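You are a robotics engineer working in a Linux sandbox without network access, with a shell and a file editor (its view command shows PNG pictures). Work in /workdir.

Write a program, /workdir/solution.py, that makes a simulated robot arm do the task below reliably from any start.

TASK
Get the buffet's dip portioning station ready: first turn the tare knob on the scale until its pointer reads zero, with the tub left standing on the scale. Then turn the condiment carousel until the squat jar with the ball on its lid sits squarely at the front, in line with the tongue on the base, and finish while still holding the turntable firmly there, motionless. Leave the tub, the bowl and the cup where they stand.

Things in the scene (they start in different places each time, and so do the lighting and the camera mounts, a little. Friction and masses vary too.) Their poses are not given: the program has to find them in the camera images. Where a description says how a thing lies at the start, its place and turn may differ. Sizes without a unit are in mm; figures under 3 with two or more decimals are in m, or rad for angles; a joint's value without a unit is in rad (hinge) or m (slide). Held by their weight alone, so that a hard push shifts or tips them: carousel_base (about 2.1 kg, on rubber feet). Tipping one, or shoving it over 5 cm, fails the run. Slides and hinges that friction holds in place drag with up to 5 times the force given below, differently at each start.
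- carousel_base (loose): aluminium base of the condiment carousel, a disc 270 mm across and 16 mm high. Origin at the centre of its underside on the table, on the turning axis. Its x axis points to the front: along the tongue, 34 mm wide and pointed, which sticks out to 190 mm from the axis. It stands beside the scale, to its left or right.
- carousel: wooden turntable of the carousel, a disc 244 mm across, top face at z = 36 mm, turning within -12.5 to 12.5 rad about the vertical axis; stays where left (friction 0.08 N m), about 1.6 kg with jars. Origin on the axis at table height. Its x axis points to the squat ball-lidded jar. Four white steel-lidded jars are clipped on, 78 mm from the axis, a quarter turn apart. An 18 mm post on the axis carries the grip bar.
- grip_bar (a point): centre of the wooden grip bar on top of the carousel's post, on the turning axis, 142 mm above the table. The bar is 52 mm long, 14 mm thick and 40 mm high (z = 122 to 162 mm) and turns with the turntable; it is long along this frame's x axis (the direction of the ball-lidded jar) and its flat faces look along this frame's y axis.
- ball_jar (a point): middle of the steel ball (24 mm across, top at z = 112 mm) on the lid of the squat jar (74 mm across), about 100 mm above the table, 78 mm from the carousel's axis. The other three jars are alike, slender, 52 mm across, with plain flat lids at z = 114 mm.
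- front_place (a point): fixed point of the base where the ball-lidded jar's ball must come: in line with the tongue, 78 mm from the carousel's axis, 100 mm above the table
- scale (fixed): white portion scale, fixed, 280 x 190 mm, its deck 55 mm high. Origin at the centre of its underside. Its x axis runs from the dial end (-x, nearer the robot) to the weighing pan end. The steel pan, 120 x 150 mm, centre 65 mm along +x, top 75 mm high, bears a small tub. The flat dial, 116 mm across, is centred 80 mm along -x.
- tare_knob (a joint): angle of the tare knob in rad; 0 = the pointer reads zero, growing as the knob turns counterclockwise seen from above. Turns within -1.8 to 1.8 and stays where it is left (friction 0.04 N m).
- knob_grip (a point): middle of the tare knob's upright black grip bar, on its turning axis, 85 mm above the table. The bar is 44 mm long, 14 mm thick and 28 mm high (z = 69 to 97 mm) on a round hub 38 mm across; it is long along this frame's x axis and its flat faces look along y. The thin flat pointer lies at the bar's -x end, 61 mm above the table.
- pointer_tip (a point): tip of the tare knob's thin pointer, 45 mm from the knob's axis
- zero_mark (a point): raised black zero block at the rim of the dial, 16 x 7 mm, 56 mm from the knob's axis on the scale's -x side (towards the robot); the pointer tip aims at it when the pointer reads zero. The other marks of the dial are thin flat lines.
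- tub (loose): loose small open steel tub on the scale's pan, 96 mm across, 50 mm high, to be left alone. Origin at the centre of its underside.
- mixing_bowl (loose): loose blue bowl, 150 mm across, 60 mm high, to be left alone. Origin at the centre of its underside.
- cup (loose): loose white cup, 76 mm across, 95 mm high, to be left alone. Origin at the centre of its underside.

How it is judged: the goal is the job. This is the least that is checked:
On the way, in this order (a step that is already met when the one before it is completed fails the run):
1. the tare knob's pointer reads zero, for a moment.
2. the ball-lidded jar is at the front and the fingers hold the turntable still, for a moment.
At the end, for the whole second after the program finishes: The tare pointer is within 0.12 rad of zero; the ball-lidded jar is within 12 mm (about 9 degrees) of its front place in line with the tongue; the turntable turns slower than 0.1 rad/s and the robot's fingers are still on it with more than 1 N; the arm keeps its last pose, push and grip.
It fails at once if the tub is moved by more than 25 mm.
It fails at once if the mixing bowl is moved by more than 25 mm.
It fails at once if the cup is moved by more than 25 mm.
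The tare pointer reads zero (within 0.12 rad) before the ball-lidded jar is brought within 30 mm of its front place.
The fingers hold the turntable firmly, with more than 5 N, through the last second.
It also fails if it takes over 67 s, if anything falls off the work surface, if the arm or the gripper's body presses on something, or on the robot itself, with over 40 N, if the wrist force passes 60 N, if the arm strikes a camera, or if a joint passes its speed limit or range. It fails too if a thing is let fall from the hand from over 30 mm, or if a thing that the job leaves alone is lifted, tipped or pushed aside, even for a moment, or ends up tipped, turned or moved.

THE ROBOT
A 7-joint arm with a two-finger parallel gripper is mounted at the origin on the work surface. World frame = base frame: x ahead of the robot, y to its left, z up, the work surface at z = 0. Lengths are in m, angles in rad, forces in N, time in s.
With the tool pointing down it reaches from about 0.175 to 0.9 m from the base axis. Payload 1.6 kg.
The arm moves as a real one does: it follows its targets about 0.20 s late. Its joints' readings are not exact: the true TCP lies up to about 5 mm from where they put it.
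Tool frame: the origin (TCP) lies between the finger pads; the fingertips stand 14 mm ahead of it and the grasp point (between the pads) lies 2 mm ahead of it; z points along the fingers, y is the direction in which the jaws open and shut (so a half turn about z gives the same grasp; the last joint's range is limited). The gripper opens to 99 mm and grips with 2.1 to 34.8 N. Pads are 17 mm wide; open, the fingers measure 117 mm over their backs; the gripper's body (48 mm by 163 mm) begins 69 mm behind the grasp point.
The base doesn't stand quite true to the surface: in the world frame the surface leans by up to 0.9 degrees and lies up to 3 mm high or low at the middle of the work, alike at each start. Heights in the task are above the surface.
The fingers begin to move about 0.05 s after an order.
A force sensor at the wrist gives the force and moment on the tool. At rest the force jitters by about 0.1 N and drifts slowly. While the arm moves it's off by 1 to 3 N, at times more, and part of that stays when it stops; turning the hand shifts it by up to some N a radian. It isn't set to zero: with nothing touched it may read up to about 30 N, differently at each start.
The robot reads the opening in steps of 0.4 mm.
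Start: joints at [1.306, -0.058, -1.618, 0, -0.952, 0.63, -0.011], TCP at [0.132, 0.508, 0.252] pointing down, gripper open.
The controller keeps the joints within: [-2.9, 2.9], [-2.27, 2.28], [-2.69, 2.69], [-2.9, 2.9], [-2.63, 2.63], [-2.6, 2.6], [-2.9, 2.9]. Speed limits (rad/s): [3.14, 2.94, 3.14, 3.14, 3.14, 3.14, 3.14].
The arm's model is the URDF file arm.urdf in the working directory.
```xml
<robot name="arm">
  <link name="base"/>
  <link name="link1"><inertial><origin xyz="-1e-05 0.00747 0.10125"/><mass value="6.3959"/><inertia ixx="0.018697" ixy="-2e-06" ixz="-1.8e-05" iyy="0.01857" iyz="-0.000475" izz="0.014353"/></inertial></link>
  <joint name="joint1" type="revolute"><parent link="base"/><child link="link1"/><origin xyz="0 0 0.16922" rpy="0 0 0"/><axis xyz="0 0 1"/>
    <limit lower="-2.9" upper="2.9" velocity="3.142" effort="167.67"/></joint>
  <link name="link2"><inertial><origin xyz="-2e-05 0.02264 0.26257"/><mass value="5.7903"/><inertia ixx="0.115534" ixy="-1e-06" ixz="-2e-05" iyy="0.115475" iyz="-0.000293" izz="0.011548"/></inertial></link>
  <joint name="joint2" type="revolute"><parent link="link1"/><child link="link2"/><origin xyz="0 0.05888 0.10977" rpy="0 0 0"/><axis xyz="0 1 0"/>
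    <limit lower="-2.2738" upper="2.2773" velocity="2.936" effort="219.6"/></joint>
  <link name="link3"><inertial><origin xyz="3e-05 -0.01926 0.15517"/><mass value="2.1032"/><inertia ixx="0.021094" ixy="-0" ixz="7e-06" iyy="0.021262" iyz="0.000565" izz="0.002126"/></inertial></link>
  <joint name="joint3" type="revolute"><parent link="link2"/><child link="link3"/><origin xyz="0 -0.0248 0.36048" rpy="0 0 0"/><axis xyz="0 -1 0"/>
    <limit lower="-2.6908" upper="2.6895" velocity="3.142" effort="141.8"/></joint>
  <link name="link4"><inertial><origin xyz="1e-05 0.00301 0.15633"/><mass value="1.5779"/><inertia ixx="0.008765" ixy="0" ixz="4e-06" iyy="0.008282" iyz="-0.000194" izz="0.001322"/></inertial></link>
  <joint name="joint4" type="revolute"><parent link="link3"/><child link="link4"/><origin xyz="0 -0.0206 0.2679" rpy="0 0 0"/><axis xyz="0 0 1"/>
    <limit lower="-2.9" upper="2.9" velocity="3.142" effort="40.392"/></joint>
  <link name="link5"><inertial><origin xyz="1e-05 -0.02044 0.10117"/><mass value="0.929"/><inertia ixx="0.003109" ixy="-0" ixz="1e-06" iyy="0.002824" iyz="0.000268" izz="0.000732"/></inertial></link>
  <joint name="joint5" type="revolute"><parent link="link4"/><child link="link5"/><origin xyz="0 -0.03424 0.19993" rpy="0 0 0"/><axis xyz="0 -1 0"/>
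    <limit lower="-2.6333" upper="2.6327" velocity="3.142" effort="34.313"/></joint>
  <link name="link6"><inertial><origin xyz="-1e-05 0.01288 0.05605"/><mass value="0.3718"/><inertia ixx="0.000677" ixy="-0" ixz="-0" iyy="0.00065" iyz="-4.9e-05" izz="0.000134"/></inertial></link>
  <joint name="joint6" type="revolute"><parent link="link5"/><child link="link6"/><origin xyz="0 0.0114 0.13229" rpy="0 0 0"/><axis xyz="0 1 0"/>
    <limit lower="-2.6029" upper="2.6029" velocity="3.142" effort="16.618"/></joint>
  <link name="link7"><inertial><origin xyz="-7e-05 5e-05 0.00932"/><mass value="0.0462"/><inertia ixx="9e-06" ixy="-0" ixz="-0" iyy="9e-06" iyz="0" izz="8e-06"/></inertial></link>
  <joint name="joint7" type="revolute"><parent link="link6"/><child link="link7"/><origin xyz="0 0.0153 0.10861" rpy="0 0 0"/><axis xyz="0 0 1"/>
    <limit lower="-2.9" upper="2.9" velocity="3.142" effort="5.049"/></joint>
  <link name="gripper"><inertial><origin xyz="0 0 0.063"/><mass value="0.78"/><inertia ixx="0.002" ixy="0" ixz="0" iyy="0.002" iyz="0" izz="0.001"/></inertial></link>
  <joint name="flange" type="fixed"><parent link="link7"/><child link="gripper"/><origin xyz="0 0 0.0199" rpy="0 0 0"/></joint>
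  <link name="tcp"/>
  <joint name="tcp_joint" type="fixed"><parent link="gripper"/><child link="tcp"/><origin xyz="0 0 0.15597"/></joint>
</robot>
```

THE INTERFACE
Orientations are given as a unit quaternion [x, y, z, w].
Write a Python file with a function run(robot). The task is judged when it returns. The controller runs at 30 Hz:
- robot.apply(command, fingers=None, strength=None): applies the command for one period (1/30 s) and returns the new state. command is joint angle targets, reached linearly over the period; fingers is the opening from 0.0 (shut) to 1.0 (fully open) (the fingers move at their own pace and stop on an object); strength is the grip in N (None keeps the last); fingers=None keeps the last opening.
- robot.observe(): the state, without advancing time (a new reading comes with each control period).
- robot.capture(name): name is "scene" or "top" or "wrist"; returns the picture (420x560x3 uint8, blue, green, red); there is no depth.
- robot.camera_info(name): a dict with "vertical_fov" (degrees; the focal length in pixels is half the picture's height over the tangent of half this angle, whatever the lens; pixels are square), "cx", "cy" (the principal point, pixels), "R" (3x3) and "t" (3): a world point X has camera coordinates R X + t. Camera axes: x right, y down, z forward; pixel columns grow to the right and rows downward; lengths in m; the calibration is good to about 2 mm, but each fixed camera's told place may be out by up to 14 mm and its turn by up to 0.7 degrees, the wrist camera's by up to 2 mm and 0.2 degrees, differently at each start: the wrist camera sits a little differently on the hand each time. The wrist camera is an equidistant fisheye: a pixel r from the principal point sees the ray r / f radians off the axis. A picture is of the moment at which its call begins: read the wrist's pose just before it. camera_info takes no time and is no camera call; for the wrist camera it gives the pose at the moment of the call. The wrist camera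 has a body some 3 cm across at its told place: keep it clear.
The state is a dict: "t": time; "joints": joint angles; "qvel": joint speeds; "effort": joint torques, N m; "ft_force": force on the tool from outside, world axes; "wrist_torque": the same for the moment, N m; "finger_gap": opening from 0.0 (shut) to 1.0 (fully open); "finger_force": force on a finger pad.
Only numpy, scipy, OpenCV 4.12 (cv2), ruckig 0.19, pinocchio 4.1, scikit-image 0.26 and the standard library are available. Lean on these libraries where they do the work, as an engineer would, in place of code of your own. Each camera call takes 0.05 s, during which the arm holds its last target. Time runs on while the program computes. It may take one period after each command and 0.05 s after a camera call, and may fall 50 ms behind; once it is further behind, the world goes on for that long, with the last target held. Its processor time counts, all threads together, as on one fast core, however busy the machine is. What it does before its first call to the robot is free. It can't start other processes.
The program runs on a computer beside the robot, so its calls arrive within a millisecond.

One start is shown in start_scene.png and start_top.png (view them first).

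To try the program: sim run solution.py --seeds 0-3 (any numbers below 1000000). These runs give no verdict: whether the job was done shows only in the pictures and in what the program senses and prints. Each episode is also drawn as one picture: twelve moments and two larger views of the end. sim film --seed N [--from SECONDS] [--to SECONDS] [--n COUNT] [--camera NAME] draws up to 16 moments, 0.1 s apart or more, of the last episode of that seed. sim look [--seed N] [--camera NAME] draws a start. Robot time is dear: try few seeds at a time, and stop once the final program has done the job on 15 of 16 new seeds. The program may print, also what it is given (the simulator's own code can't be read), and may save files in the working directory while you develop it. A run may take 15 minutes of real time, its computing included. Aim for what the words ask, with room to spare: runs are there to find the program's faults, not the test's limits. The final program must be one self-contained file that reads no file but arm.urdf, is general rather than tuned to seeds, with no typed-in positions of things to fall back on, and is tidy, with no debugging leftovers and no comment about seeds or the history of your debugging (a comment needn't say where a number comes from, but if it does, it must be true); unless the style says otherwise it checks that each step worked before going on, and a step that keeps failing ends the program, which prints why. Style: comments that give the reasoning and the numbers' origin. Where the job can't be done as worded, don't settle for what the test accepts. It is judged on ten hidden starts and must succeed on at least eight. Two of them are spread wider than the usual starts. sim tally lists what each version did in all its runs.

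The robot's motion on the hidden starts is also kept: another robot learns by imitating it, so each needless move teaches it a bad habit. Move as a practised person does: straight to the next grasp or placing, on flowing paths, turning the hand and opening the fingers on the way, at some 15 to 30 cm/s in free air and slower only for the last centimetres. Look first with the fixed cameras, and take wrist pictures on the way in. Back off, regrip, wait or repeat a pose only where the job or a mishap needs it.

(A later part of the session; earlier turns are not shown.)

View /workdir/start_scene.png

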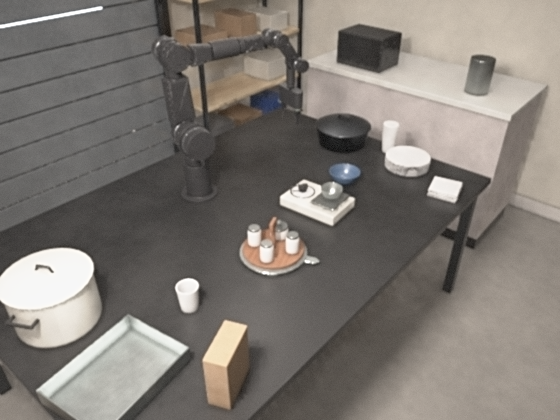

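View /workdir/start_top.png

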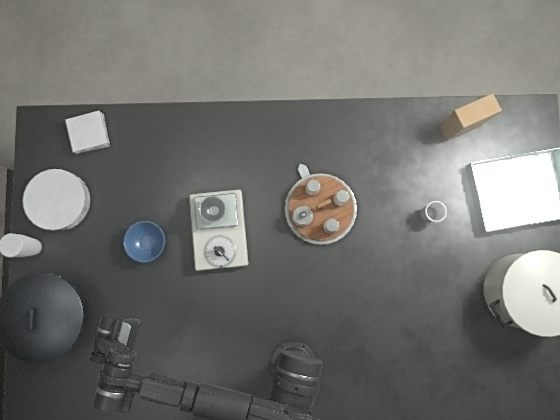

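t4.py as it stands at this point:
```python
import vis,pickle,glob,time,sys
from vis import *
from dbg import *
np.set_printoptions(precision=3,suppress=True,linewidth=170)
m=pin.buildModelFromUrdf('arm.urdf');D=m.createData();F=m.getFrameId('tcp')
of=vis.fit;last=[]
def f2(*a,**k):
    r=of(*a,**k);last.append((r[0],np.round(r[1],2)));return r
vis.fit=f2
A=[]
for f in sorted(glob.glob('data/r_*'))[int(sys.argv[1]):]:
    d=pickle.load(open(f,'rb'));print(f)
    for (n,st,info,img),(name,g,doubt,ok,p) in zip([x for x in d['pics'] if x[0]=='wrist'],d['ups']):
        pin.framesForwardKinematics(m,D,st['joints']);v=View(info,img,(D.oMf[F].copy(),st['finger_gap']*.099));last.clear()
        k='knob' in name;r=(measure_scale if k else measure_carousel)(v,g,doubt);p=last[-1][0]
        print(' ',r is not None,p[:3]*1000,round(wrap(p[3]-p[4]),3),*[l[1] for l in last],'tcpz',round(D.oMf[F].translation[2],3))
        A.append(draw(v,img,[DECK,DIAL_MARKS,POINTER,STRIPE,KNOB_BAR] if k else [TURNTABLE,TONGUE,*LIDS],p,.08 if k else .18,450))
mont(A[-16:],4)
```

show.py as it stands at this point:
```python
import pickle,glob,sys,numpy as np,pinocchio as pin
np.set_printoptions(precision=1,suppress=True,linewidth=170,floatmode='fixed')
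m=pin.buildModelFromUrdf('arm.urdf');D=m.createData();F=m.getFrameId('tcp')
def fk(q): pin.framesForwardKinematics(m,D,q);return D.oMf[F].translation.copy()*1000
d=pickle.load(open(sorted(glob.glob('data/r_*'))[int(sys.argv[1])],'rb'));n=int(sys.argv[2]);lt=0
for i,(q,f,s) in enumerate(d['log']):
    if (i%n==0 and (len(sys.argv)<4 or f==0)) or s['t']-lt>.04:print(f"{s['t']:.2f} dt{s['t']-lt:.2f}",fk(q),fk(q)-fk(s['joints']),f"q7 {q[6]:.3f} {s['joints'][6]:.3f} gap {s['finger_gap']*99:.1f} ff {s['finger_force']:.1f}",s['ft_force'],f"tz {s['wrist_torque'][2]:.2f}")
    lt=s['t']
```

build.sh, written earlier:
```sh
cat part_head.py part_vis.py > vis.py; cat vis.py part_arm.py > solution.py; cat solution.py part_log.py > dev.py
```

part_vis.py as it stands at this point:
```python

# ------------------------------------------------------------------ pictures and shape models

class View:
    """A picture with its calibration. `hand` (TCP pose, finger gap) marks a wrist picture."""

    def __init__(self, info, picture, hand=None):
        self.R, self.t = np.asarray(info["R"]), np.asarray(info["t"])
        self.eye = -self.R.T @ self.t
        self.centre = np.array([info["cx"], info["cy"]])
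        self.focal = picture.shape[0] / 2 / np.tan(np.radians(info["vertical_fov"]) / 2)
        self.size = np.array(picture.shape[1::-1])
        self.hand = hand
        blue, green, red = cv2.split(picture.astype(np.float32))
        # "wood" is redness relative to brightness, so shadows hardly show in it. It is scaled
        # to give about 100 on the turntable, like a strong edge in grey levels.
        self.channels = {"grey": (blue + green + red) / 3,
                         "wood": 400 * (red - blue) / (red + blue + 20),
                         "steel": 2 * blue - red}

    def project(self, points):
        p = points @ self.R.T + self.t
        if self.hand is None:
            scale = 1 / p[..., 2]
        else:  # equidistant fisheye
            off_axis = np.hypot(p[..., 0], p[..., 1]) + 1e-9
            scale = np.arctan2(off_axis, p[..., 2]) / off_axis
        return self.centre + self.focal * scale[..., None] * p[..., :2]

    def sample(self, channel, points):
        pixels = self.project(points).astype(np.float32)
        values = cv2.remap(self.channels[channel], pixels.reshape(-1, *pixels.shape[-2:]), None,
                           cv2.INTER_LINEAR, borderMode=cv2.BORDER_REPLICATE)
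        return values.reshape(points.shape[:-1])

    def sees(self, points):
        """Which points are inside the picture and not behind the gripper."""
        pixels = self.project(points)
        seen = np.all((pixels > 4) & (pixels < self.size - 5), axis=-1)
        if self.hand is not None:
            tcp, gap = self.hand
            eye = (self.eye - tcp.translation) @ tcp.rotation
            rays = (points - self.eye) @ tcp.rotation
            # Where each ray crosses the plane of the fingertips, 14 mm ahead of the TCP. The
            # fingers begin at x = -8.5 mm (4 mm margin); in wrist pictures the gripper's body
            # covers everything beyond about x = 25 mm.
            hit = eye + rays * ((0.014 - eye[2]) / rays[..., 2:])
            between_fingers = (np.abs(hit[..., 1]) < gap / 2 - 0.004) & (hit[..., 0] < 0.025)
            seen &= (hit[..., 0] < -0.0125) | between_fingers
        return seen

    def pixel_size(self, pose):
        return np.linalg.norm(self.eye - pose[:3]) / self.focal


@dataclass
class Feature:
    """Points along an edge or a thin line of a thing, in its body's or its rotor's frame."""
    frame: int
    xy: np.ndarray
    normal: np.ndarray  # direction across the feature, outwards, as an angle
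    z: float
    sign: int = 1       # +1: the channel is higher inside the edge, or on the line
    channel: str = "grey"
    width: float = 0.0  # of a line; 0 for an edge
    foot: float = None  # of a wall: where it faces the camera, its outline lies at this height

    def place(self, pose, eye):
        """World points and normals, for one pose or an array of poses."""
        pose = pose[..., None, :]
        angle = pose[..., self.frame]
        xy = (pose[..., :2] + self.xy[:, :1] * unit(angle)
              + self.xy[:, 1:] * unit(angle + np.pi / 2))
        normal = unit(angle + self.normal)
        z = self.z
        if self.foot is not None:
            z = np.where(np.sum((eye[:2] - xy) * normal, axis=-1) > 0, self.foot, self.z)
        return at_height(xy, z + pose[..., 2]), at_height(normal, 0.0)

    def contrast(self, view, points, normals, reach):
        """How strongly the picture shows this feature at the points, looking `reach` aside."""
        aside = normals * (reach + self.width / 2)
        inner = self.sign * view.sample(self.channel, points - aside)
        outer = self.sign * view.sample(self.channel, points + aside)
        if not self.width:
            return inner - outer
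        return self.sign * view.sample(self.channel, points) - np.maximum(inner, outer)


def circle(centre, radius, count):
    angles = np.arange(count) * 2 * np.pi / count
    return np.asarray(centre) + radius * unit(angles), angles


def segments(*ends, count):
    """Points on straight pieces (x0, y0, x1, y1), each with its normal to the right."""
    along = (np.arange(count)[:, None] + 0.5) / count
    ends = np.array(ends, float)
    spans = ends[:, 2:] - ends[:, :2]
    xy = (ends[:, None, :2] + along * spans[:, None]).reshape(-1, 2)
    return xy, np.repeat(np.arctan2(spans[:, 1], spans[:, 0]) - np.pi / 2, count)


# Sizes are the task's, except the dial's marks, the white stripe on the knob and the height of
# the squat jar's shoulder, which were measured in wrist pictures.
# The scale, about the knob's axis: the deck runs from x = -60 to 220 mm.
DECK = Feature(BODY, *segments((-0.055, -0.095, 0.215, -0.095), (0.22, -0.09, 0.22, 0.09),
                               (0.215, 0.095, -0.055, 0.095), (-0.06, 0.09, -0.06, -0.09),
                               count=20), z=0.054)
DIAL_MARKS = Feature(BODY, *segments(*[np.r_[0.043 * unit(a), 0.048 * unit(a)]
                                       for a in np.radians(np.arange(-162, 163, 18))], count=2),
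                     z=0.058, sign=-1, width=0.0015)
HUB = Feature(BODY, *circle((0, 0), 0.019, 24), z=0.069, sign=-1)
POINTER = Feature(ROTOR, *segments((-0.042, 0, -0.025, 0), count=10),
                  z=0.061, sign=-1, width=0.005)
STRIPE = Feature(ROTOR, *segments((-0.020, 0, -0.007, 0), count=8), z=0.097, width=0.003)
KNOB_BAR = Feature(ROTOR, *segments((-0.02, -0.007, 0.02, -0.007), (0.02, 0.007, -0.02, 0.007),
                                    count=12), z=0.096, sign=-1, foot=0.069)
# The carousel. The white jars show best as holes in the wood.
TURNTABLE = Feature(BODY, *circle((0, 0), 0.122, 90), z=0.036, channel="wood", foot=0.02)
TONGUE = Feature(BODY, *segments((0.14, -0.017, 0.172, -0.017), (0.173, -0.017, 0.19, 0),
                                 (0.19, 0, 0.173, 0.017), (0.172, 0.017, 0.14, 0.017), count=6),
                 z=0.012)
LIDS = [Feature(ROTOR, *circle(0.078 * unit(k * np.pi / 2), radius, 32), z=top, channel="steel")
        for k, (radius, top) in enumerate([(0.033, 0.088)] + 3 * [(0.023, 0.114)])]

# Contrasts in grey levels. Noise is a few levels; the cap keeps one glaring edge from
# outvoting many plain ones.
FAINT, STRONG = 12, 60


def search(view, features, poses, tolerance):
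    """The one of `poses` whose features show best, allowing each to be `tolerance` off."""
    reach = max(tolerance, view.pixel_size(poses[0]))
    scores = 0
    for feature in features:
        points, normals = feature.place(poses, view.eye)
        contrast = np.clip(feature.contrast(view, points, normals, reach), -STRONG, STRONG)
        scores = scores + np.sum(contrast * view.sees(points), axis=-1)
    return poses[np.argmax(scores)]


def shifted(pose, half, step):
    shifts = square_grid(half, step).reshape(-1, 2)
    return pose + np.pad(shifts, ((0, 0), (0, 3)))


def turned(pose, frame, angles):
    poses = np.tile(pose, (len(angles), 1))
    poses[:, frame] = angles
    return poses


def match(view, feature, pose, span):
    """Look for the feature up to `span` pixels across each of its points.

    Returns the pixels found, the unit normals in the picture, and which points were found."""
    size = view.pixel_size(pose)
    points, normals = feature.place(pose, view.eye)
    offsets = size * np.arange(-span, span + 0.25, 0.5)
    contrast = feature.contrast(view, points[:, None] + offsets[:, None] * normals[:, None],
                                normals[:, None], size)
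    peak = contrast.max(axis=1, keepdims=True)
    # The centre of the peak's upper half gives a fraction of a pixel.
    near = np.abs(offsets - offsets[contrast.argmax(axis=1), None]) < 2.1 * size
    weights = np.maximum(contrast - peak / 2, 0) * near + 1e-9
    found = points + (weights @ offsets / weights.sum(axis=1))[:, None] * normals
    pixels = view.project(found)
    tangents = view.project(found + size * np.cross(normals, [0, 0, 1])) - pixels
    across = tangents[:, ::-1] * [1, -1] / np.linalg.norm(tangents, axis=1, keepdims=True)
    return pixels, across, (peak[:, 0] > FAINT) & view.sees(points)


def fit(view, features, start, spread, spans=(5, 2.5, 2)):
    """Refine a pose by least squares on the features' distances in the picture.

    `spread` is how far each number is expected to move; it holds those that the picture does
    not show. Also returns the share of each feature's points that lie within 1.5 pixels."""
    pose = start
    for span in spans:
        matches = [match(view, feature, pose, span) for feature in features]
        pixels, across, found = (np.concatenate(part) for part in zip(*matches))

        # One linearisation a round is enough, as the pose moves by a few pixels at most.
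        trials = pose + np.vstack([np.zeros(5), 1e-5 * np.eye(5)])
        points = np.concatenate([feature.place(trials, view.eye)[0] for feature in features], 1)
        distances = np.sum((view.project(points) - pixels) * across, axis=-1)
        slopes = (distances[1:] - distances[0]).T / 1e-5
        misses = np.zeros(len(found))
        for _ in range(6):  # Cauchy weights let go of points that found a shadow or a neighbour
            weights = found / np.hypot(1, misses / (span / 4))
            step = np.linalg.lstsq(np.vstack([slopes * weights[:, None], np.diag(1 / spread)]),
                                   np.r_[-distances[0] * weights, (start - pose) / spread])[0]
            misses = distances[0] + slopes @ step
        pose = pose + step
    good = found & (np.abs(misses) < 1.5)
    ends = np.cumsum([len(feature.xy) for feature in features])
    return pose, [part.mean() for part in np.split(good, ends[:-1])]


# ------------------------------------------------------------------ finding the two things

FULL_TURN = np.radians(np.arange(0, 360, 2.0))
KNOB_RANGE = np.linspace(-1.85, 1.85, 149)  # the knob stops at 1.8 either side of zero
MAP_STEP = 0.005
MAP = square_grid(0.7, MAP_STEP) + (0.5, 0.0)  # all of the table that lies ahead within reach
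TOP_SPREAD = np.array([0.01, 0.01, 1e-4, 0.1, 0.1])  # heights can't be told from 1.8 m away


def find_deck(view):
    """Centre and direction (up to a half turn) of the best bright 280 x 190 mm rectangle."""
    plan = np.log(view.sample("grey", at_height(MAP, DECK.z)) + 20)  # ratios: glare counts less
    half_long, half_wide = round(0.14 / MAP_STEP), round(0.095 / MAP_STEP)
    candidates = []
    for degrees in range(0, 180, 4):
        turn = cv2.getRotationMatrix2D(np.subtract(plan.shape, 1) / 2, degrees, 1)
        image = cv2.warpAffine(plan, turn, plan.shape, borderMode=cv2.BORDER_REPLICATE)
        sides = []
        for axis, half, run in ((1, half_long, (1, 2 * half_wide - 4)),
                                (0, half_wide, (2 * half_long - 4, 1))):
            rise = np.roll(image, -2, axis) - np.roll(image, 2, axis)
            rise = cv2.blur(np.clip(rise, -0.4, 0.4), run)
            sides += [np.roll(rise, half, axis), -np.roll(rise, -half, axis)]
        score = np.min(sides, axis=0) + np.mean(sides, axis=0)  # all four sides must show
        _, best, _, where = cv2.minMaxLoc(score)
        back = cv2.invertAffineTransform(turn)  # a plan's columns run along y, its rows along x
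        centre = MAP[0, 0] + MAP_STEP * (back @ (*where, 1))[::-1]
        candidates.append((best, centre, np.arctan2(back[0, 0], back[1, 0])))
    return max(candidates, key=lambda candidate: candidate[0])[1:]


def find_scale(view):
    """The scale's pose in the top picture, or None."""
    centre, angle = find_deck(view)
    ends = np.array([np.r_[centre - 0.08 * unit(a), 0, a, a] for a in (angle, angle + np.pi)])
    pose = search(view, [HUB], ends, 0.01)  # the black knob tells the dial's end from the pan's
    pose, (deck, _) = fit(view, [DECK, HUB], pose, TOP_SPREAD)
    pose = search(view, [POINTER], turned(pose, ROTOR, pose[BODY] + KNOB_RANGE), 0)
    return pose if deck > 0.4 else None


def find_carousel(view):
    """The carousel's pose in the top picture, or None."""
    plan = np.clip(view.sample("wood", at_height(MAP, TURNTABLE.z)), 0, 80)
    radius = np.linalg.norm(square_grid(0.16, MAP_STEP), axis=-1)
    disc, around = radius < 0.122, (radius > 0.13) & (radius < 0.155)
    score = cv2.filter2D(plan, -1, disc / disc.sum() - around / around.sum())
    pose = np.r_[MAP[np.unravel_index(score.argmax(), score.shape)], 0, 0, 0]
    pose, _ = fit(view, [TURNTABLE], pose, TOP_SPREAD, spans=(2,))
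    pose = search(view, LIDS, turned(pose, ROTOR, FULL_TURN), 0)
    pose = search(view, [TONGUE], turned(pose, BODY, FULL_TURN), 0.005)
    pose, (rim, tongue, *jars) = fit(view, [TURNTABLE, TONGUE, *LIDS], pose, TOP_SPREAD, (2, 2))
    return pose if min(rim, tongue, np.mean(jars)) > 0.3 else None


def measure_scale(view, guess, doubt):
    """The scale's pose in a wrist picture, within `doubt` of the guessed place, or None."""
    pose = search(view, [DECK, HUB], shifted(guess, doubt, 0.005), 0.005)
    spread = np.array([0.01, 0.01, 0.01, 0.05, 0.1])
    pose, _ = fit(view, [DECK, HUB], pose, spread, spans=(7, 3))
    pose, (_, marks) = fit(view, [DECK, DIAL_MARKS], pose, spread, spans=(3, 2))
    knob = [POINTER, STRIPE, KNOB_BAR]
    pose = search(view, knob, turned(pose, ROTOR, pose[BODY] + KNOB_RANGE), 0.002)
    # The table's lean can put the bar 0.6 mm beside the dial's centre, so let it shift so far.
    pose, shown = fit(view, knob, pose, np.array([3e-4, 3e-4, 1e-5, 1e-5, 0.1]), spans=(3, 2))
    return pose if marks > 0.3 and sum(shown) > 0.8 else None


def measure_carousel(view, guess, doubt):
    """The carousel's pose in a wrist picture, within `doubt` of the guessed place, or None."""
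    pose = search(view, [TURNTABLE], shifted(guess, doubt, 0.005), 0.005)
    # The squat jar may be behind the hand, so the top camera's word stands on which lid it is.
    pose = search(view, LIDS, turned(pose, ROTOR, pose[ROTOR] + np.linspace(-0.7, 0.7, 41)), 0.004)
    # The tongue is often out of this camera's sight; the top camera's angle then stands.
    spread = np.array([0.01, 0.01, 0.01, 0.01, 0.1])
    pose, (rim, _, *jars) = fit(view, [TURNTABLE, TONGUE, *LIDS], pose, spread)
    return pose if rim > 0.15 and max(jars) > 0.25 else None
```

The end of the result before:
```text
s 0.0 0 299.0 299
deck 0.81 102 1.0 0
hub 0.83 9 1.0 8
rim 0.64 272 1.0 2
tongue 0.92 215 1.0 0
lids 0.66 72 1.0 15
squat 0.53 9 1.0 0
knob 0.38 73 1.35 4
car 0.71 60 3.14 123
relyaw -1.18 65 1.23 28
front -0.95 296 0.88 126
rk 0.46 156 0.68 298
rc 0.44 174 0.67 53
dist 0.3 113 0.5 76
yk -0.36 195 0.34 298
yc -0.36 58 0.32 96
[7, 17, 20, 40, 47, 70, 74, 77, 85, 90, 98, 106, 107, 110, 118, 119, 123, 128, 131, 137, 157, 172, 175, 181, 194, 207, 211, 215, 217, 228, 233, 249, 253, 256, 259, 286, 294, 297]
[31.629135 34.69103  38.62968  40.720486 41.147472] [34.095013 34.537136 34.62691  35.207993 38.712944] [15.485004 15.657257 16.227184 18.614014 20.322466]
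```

```bash
cd /workdir; python3 - <<'E'
s=open('part_vis.py').read()
a=s.index("    ends = np.array([np.r_[centre");b=s.index("    pose, (deck, _)")
s=s[:a]+'''    # The dial's end is nearer the robot. If the scale stands within 15 degrees of crosswise,
    # that tells too little, and the black knob decides between the two ends.
    ends = [np.r_[centre - 0.08 * unit(a), 0, a, a] for a in (angle, angle + np.pi)
            if unit(a) @ centre > -0.26 * np.linalg.norm(centre)]
    pose = search(view, [HUB], np.array(ends), 0.01)
'''+s[b:]
open('part_vis.py','w').write(s)
E
sh build.sh; sim run dev.py --seeds 7;  sim run dev.py --seeds 17; sim run dev.py --seeds 28;  sim run dev.py --seeds 32; python3 t4.py -4; python3 show.py -4 3 | tail -55
```

View /workdir/m.png

```text
seed 7: ran (13.98 s)
  peaks (forces smoothed over 0.04 s; joint_speed as a share of its limit): {'wrist_N': 14.07, 'joint_speed': 0.46}
  printed:
    tare knob True shift mm [-5.2  6.3 -7.9] ang [-0.004  0.024] z -0.0079 error -0.578
    tare knob True shift mm [-0.4  0.8 -0.2] ang [-0.004 -0.044] z -0.008 error 0.035
    carousel True shift mm [ 2.1 -0.1  5.5] ang [-0.011 -0.008] z -0.0023 error 2.582
    carousel True shift mm [-2.8 -2.6 -1.3] ang [ 0.008 -0.014] z -0.0036 error 0.029
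    Done: pointer at -0.035 rad, jar -0.029 rad from the front, held with 34 N
seed 7 drawn, picture: /workdir/pics/film_7_7.png
1 run
seed 17: ran (15.28 s)
  peaks (forces smoothed over 0.04 s; joint_speed as a share of its limit): {'wrist_N': 7.46, 'joint_speed': 0.47}
  printed:
    tare knob True shift mm [ 21.3 -14.5  -2.5] ang [-0.007 -0.054] z -0.0025 error -0.853
    tare knob True shift mm [-0.3  0.3  1.1] ang [-0.003  0.005] z -0.0014 error -0.015
    carousel True shift mm [-2.7  5.1 -0.6] ang [-0.014  0.004] z -0.003 error 2.806
    carousel True shift mm [-0.2 -1.  -0.5] ang [ 0.005 -0.003] z -0.0035 error 0.014
    Done: pointer at +0.015 rad, jar -0.014 rad from the front, held with 34 N
seed 17 drawn, picture: /workdir/pics/film_8_17.png
1 run
seed 28: ran (19.52 s)
  peaks (forces smoothed over 0.04 s; joint_speed as a share of its limit): {'wrist_N': 5.33, 'joint_speed': 0.48}
  printed:
    tare knob True shift mm [  3.6 -13.8  -7.1] ang [-0.013 -0.067] z -0.0071 error -0.671
    tare knob True shift mm [-0.8 -0.1 -1. ] ang [-0.003  0.145] z -0.008 error -0.154
    tare knob: the pointer reads 0.15 rad after the turn; trying again
    tare knob True shift mm [0.8 0.  0. ] ang [ 0.001 -0.101] z -0.008 error -0.052
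    tare knob True shift mm [-0.1 -0.5 -0.1] ang [-0.001 -0.027] z -0.0081 error 0.025
    carousel True shift mm [1.  0.9 2.7] ang [-0.007 -0.01 ] z -0.0044 error -1.782
    carousel True shift mm [ 0.2  1.3 -0.3] ang [-0.005  0.   ] z -0.0047 error -0.014
    Done: pointer at -0.025 rad, jar +0.014 rad from the front, held with 34 N
seed 28 drawn, picture: /workdir/pics/film_9_28.png
1 run
seed 32: ran (12.42 s)
  peaks (forces smoothed over 0.04 s; joint_speed as a share of its limit): {'wrist_N': 6.89, 'joint_speed': 0.47}
  printed:
    tare knob True shift mm [  1.2 -25.9  -6.4] ang [0.001 0.01 ] z -0.0064 error -1.209
    tare knob True shift mm [-1.5  1.4  3. ] ang [-0.004  0.021] z -0.0034 error -0.029
    carousel True shift mm [1.6 1.3 0.2] ang [-0.002 -0.001] z -0.0062 error -0.736
    carousel True shift mm [-0.3  1.1  2.3] ang [-0.003  0.008] z -0.0039 error -0.018
    Done: pointer at +0.029 rad, jar +0.018 rad from the front, held with 34 N
seed 32 drawn, picture: /workdir/pics/film_10_32.png
1 run
data/r_1799216095.883.pkl
  True [598.081 163.374  -7.884] -0.578 [0.57 0.75] [0.57 0.95] [0.4 1.  0.5] tcpz 0.205
  True [597.713 164.176  -8.047] 0.035 [0.4  0.71] [0.4  0.87] [0.2  1.   0.54] tcpz 0.158
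  True [ 473.588 -199.333   -2.338] 2.582 [0.58 1.   0.94 0.62 0.59 0.53] tcpz 0.229
  True [ 470.746 -201.919   -3.605] 0.029 [0.46 0.88 0.28 0.41 0.34 0.  ] tcpz 0.144
data/r_1799216110.404.pkl
  True [ 453.44  -270.653   -2.481] -0.853 [0.57 0.79] [0.57 0.95] [0.9  1.   0.25] tcpz 0.206
  True [ 453.095 -270.364   -1.383] -0.015 [0.39 0.75] [0.38 0.84] [0.9 1.  0.5] tcpz 0.164
  True [492.242 139.424  -3.046] 2.806 [0.6  1.   0.91 0.66 0.59 0.28] tcpz 0.232
  True [492.053 138.434  -3.533] 0.014 [0.46 0.88 0.41 0.5  0.31 0.  ] tcpz 0.143
data/r_1799216127.878.pkl
  True [ 584.484 -143.836   -7.071] -0.671 [0.54 0.79] [0.54 0.92] [0.8  0.25 0.25] tcpz 0.204
  True [ 583.689 -143.949   -8.033] -0.154 [0.41 0.75] [0.41 0.87] [0.   1.   0.42] tcpz 0.159
  True [ 584.5   -143.909   -8.024] -0.052 [0.5  0.75] [0.5 1. ] [0.4  1.   0.17] tcpz 0.218
  True [ 584.425 -144.414   -8.117] 0.025 [0.41 0.75] [0.41 0.87] [0.1  1.   0.46] tcpz 0.158
  True [431.831 325.553  -4.415] -1.782 [0.48 1.   0.5  0.78 0.62 0.47] tcpz 0.233
  True [431.984 326.859  -4.734] -0.014 [0.41 0.25 0.53 0.34 0.   0.25] tcpz 0.142
data/r_1799216142.633.pkl
  True [405.443 273.074  -6.393] -1.209 [0.46 0.88] [0.46 0.84] [0.2  1.   0.54] tcpz 0.204
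  True [403.912 274.464  -3.421] -0.029 [0.36 0.71] [0.38 0.84] [0.2  1.   0.62] tcpz 0.16
  True [617.855 -50.817  -6.176] -0.736 [0.5  1.   0.47 0.53 0.66 0.72] tcpz 0.232
  True [617.569 -49.672  -3.857] -0.018 [0.4  0.21 0.59 0.31 0.   0.38] tcpz 0.14
7.38 dt0.03 [536.5 -13.1 280.0] [-18.4 -50.3  -1.8] q7 0.937 0.818 gap 82.0 ff 0.0 [ 0.4 -7.3 -1.0] tz 0.13
7.48 dt0.03 [527.3 -39.5 280.0] [-18.5 -50.4  -1.9] q7 0.999 0.880 gap 82.0 ff 0.0 [-0.2 -9.2 -0.6] tz 0.12
7.58 dt0.03 [518.1 -65.9 280.0] [-18.5 -50.4  -1.9] q7 1.061 0.941 gap 82.0 ff 0.0 [-1.5 -8.8  0.9] tz 0.13
7.68 dt0.03 [508.8 -92.4 280.0] [-18.5 -50.5  -1.9] q7 1.123 1.003 gap 82.0 ff 0.0 [-0.8 -6.0 -2.0] tz 0.12
7.78 dt0.03 [ 499.6 -118.8  280.0] [-18.4 -50.5  -1.9] q7 1.185 1.065 gap 82.0 ff 0.0 [-0.5 -8.4 -1.3] tz 0.11
7.88 dt0.03 [ 490.6 -144.7  279.3] [-18.3 -50.0  -2.6] q7 1.245 1.127 gap 82.0 ff 0.0 [-1.8 -6.6  1.8] tz 0.11
7.98 dt0.03 [ 482.7 -167.4  274.9] [-17.1 -46.4  -6.9] q7 1.294 1.188 gap 82.0 ff 0.0 [-3.8 -9.1  2.8] tz 0.10
8.08 dt0.03 [ 476.8 -184.3  264.8] [-14.4 -38.4 -15.3] q7 1.326 1.244 gap 82.0 ff 0.0 [-3.4 -7.4  1.8] tz 0.10
8.18 dt0.03 [ 473.2 -194.4  250.6] [-10.1 -27.2 -23.9] q7 1.340 1.288 gap 82.0 ff 0.0 [-3.4 -7.5 -0.5] tz 0.09
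8.28 dt0.03 [ 471.8 -198.6  235.6] [ -6.0 -15.5 -29.0] q7 1.342 1.317 gap 82.0 ff 0.0 [-2.2 -9.4  0.7] tz 0.09
8.38 dt0.03 [ 471.5 -199.2  220.6] [ -2.8  -6.6 -29.9] q7 1.342 1.332 gap 82.0 ff 0.0 [-3.3 -8.0 -1.1] tz 0.07
8.48 dt0.03 [ 471.5 -199.2  205.7] [ -0.8  -2.5 -28.9] q7 1.342 1.339 gap 82.0 ff 0.0 [-3.2 -6.7  0.1] tz 0.09
8.60 dt0.08 [ 471.6 -199.2  196.8] [ -0.2  -1.1 -19.9] q7 1.342 1.341 gap 82.0 ff 0.0 [-2.8 -7.0  1.7] tz 0.08
8.63 dt0.03 [ 471.6 -199.2  193.0] [  0.2  -1.0 -19.2] q7 1.343 1.342 gap 82.0 ff 0.0 [-1.6 -7.7  0.5] tz 0.08
8.73 dt0.03 [ 472.3 -199.3  184.7] [  0.9  -0.8 -17.0] q7 1.346 1.342 gap 82.0 ff 0.0 [-3.1 -8.6  0.4] tz 0.08
8.83 dt0.03 [ 473.2 -199.3  179.3] [  1.1  -0.4 -13.7] q7 1.350 1.344 gap 82.0 ff 0.0 [-2.6 -7.4  0.6] tz 0.09
8.93 dt0.03 [ 473.6 -199.3  173.7] [  1.0  -0.2 -11.8] q7 1.351 1.347 gap 82.0 ff 0.0 [-2.8 -7.9  0.6] tz 0.09
9.03 dt0.03 [ 473.6 -199.3  166.8] [  0.3   0.1 -12.6] q7 1.351 1.349 gap 82.0 ff 0.0 [-2.9 -7.5  0.8] tz 0.08
9.13 dt0.03 [ 473.6 -199.3  159.8] [ -0.2   0.2 -13.4] q7 1.351 1.351 gap 82.0 ff 0.0 [-2.0 -8.1 -0.0] tz 0.09
9.23 dt0.03 [ 473.6 -199.3  152.9] [ -0.1   0.2 -13.4] q7 1.351 1.351 gap 82.0 ff 0.0 [-2.7 -7.1 -0.5] tz 0.09
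9.33 dt0.03 [ 473.6 -199.3  147.4] [ -0.0   0.1 -11.9] q7 1.351 1.351 gap 82.0 ff 0.0 [-2.4 -8.1  0.2] tz 0.09
9.43 dt0.03 [ 473.6 -199.3  144.4] [ 0.1  0.0 -8.3] q7 1.351 1.351 gap 82.0 ff 0.0 [-3.7 -7.7 -0.2] tz 0.09
9.53 dt0.03 [ 473.6 -199.3  143.7] [ 0.3 -0.0 -4.0] q7 1.351 1.351 gap 82.0 ff 0.0 [-2.6 -7.0  0.3] tz 0.08
9.63 dt0.03 [ 473.6 -199.3  143.7] [ 0.3 -0.0 -1.4] q7 1.351 1.351 gap 81.3 ff 0.0 [-3.0 -7.2  0.7] tz 0.09
9.73 dt0.03 [ 473.6 -199.3  143.7] [ 0.0  0.1 -0.6] q7 1.351 1.351 gap 74.2 ff 0.0 [-2.9 -7.7  0.4] tz 0.08
9.83 dt0.03 [ 473.6 -199.3  143.7] [-0.2  0.1 -0.5] q7 1.351 1.351 gap 65.6 ff 0.0 [-3.0 -7.6  0.5] tz 0.08
9.93 dt0.03 [ 473.6 -199.3  143.7] [-0.1  0.1 -0.4] q7 1.351 1.351 gap 56.5 ff 0.0 [-2.9 -8.1  0.6] tz 0.08
10.03 dt0.03 [ 473.6 -199.3  143.7] [ 0.2  0.1 -0.3] q7 1.351 1.352 gap 51.8 ff 34.0 [-4.1 -9.5  2.9] tz 0.09
10.13 dt0.03 [ 473.6 -199.3  143.7] [ 0.1  0.0 -0.3] q7 1.340 1.352 gap 51.8 ff 34.0 [-4.0 -9.1  2.8] tz 0.08
10.23 dt0.03 [ 473.6 -199.4  143.7] [ 0.1  0.0 -0.3] q7 1.295 1.347 gap 51.8 ff 34.0 [-4.2 -8.7  3.7] tz -0.01
10.33 dt0.03 [ 473.5 -199.4  143.8] [ 0.1  0.0 -0.2] q7 1.205 1.323 gap 51.8 ff 34.0 [-5.5 -9.0  4.1] tz -0.04
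10.43 dt0.03 [ 473.4 -199.5  143.9] [ 0.1 -0.1 -0.1] q7 1.075 1.267 gap 51.8 ff 34.0 [-5.9 -9.4  5.8] tz -0.05
10.53 dt0.03 [ 473.3 -199.5  144.1] [ 0.1 -0.2  0.1] q7 0.926 1.173 gap 51.8 ff 34.0 [ -6.7 -10.7   7.5] tz -0.05
10.63 dt0.03 [ 473.2 -199.7  144.4] [ 0.2 -0.3  0.4] q7 0.776 1.050 gap 51.8 ff 34.0 [-8.8 -9.6  8.6] tz -0.03
10.73 dt0.03 [ 472.9 -199.7  144.7] [ 0.1 -0.3  0.7] q7 0.626 0.911 gap 51.8 ff 34.0 [-7.2 -9.3  4.5] tz -0.02
10.83 dt0.03 [ 472.7 -199.8  144.8] [ 0.2 -0.4  0.8] q7 0.476 0.765 gap 51.8 ff 34.0 [-5.9 -9.8  5.0] tz -0.01
10.93 dt0.03 [ 472.7 -199.9  144.9] [ 0.3 -0.3  0.9] q7 0.326 0.616 gap 51.8 ff 34.0 [ -4.7 -10.4   1.2] tz 0.00
11.03 dt0.03 [ 472.7 -199.9  144.9] [ 0.5 -0.2  0.9] q7 0.176 0.467 gap 51.8 ff 33.9 [ -3.0 -10.9   1.6] tz 0.00
11.13 dt0.03 [ 472.6 -200.0  144.9] [ 0.7 -0.1  0.9] q7 0.026 0.317 gap 51.8 ff 33.9 [ -5.5 -11.6   0.0] tz 0.00
11.23 dt0.03 [ 472.5 -200.1  145.0] [ 0.7 -0.1  0.9] q7 -0.124 0.167 gap 51.8 ff 33.9 [ -6.2 -13.0   2.1] tz -0.02
11.33 dt0.03 [ 472.4 -200.4  145.0] [ 0.7 -0.1  1.0] q7 -0.274 0.017 gap 51.8 ff 33.9 [ -3.7 -13.8   2.1] tz -0.01
11.43 dt0.03 [ 472.4 -200.5  145.0] [ 0.8 -0.1  1.0] q7 -0.424 -0.133 gap 51.8 ff 33.9 [ -3.6 -15.1   0.2] tz -0.02
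11.53 dt0.03 [ 472.4 -200.8  145.0] [ 0.8 -0.2  1.0] q7 -0.574 -0.283 gap 51.8 ff 33.9 [ -4.1 -14.1   1.5] tz -0.02
11.63 dt0.03 [ 472.4 -201.1  145.1] [ 0.9 -0.2  1.0] q7 -0.724 -0.433 gap 51.8 ff 33.9 [ -1.4 -13.2   3.1] tz -0.03
11.73 dt0.03 [ 472.5 -201.3  145.2] [ 1.0 -0.3  1.1] q7 -0.874 -0.583 gap 51.8 ff 33.9 [  0.2 -14.7   3.0] tz -0.04
11.83 dt0.03 [ 472.6 -201.6  145.2] [ 1.1 -0.4  1.0] q7 -1.017 -0.733 gap 51.8 ff 33.9 [  1.9 -13.5   0.5] tz -0.05
11.93 dt0.03 [ 472.8 -201.8  145.2] [ 1.3 -0.4  1.0] q7 -1.130 -0.879 gap 51.8 ff 33.9 [  3.6 -11.5   2.1] tz -0.05
12.03 dt0.03 [ 473.1 -201.9  145.2] [ 1.5 -0.4  1.0] q7 -1.200 -1.011 gap 51.8 ff 33.9 [  2.2 -10.3  -1.6] tz -0.07
12.13 dt0.03 [ 473.3 -202.1  145.2] [ 1.6 -0.5  1.0] q7 -1.227 -1.113 gap 51.8 ff 34.0 [  3.0 -10.4   1.4] tz -0.03
12.23 dt0.03 [ 473.5 -202.2  145.2] [ 1.7 -0.5  1.1] q7 -1.230 -1.177 gap 51.8 ff 34.0 [  3.2 -10.5   1.1] tz -0.04
12.33 dt0.03 [ 473.8 -202.3  145.2] [ 1.9 -0.6  1.1] q7 -1.230 -1.209 gap 51.8 ff 34.0 [  3.0 -10.7   0.6] tz -0.04
12.43 dt0.03 [ 474.0 -202.4  145.2] [ 2.0 -0.6  1.1] q7 -1.230 -1.222 gap 51.8 ff 34.0 [  1.5 -10.1  -0.7] tz -0.07
12.52 dt0.08 [ 474.0 -202.4  145.2] [ 2.0 -0.6  1.2] q7 -1.230 -1.227 gap 51.8 ff 34.0 [ 0.6 -9.8 -1.8] tz -0.05
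12.58 dt0.03 [ 474.0 -202.4  145.2] [ 1.9 -0.6  1.2] q7 -1.230 -1.228 gap 51.8 ff 34.0 [ 0.1 -9.4 -2.7] tz -0.05
12.68 dt0.03 [ 474.0 -202.4  145.2] [ 1.8 -0.8  1.2] q7 -1.230 -1.230 gap 51.8 ff 34.0 [ 0.1 -8.3 -3.9] tz -0.04
```

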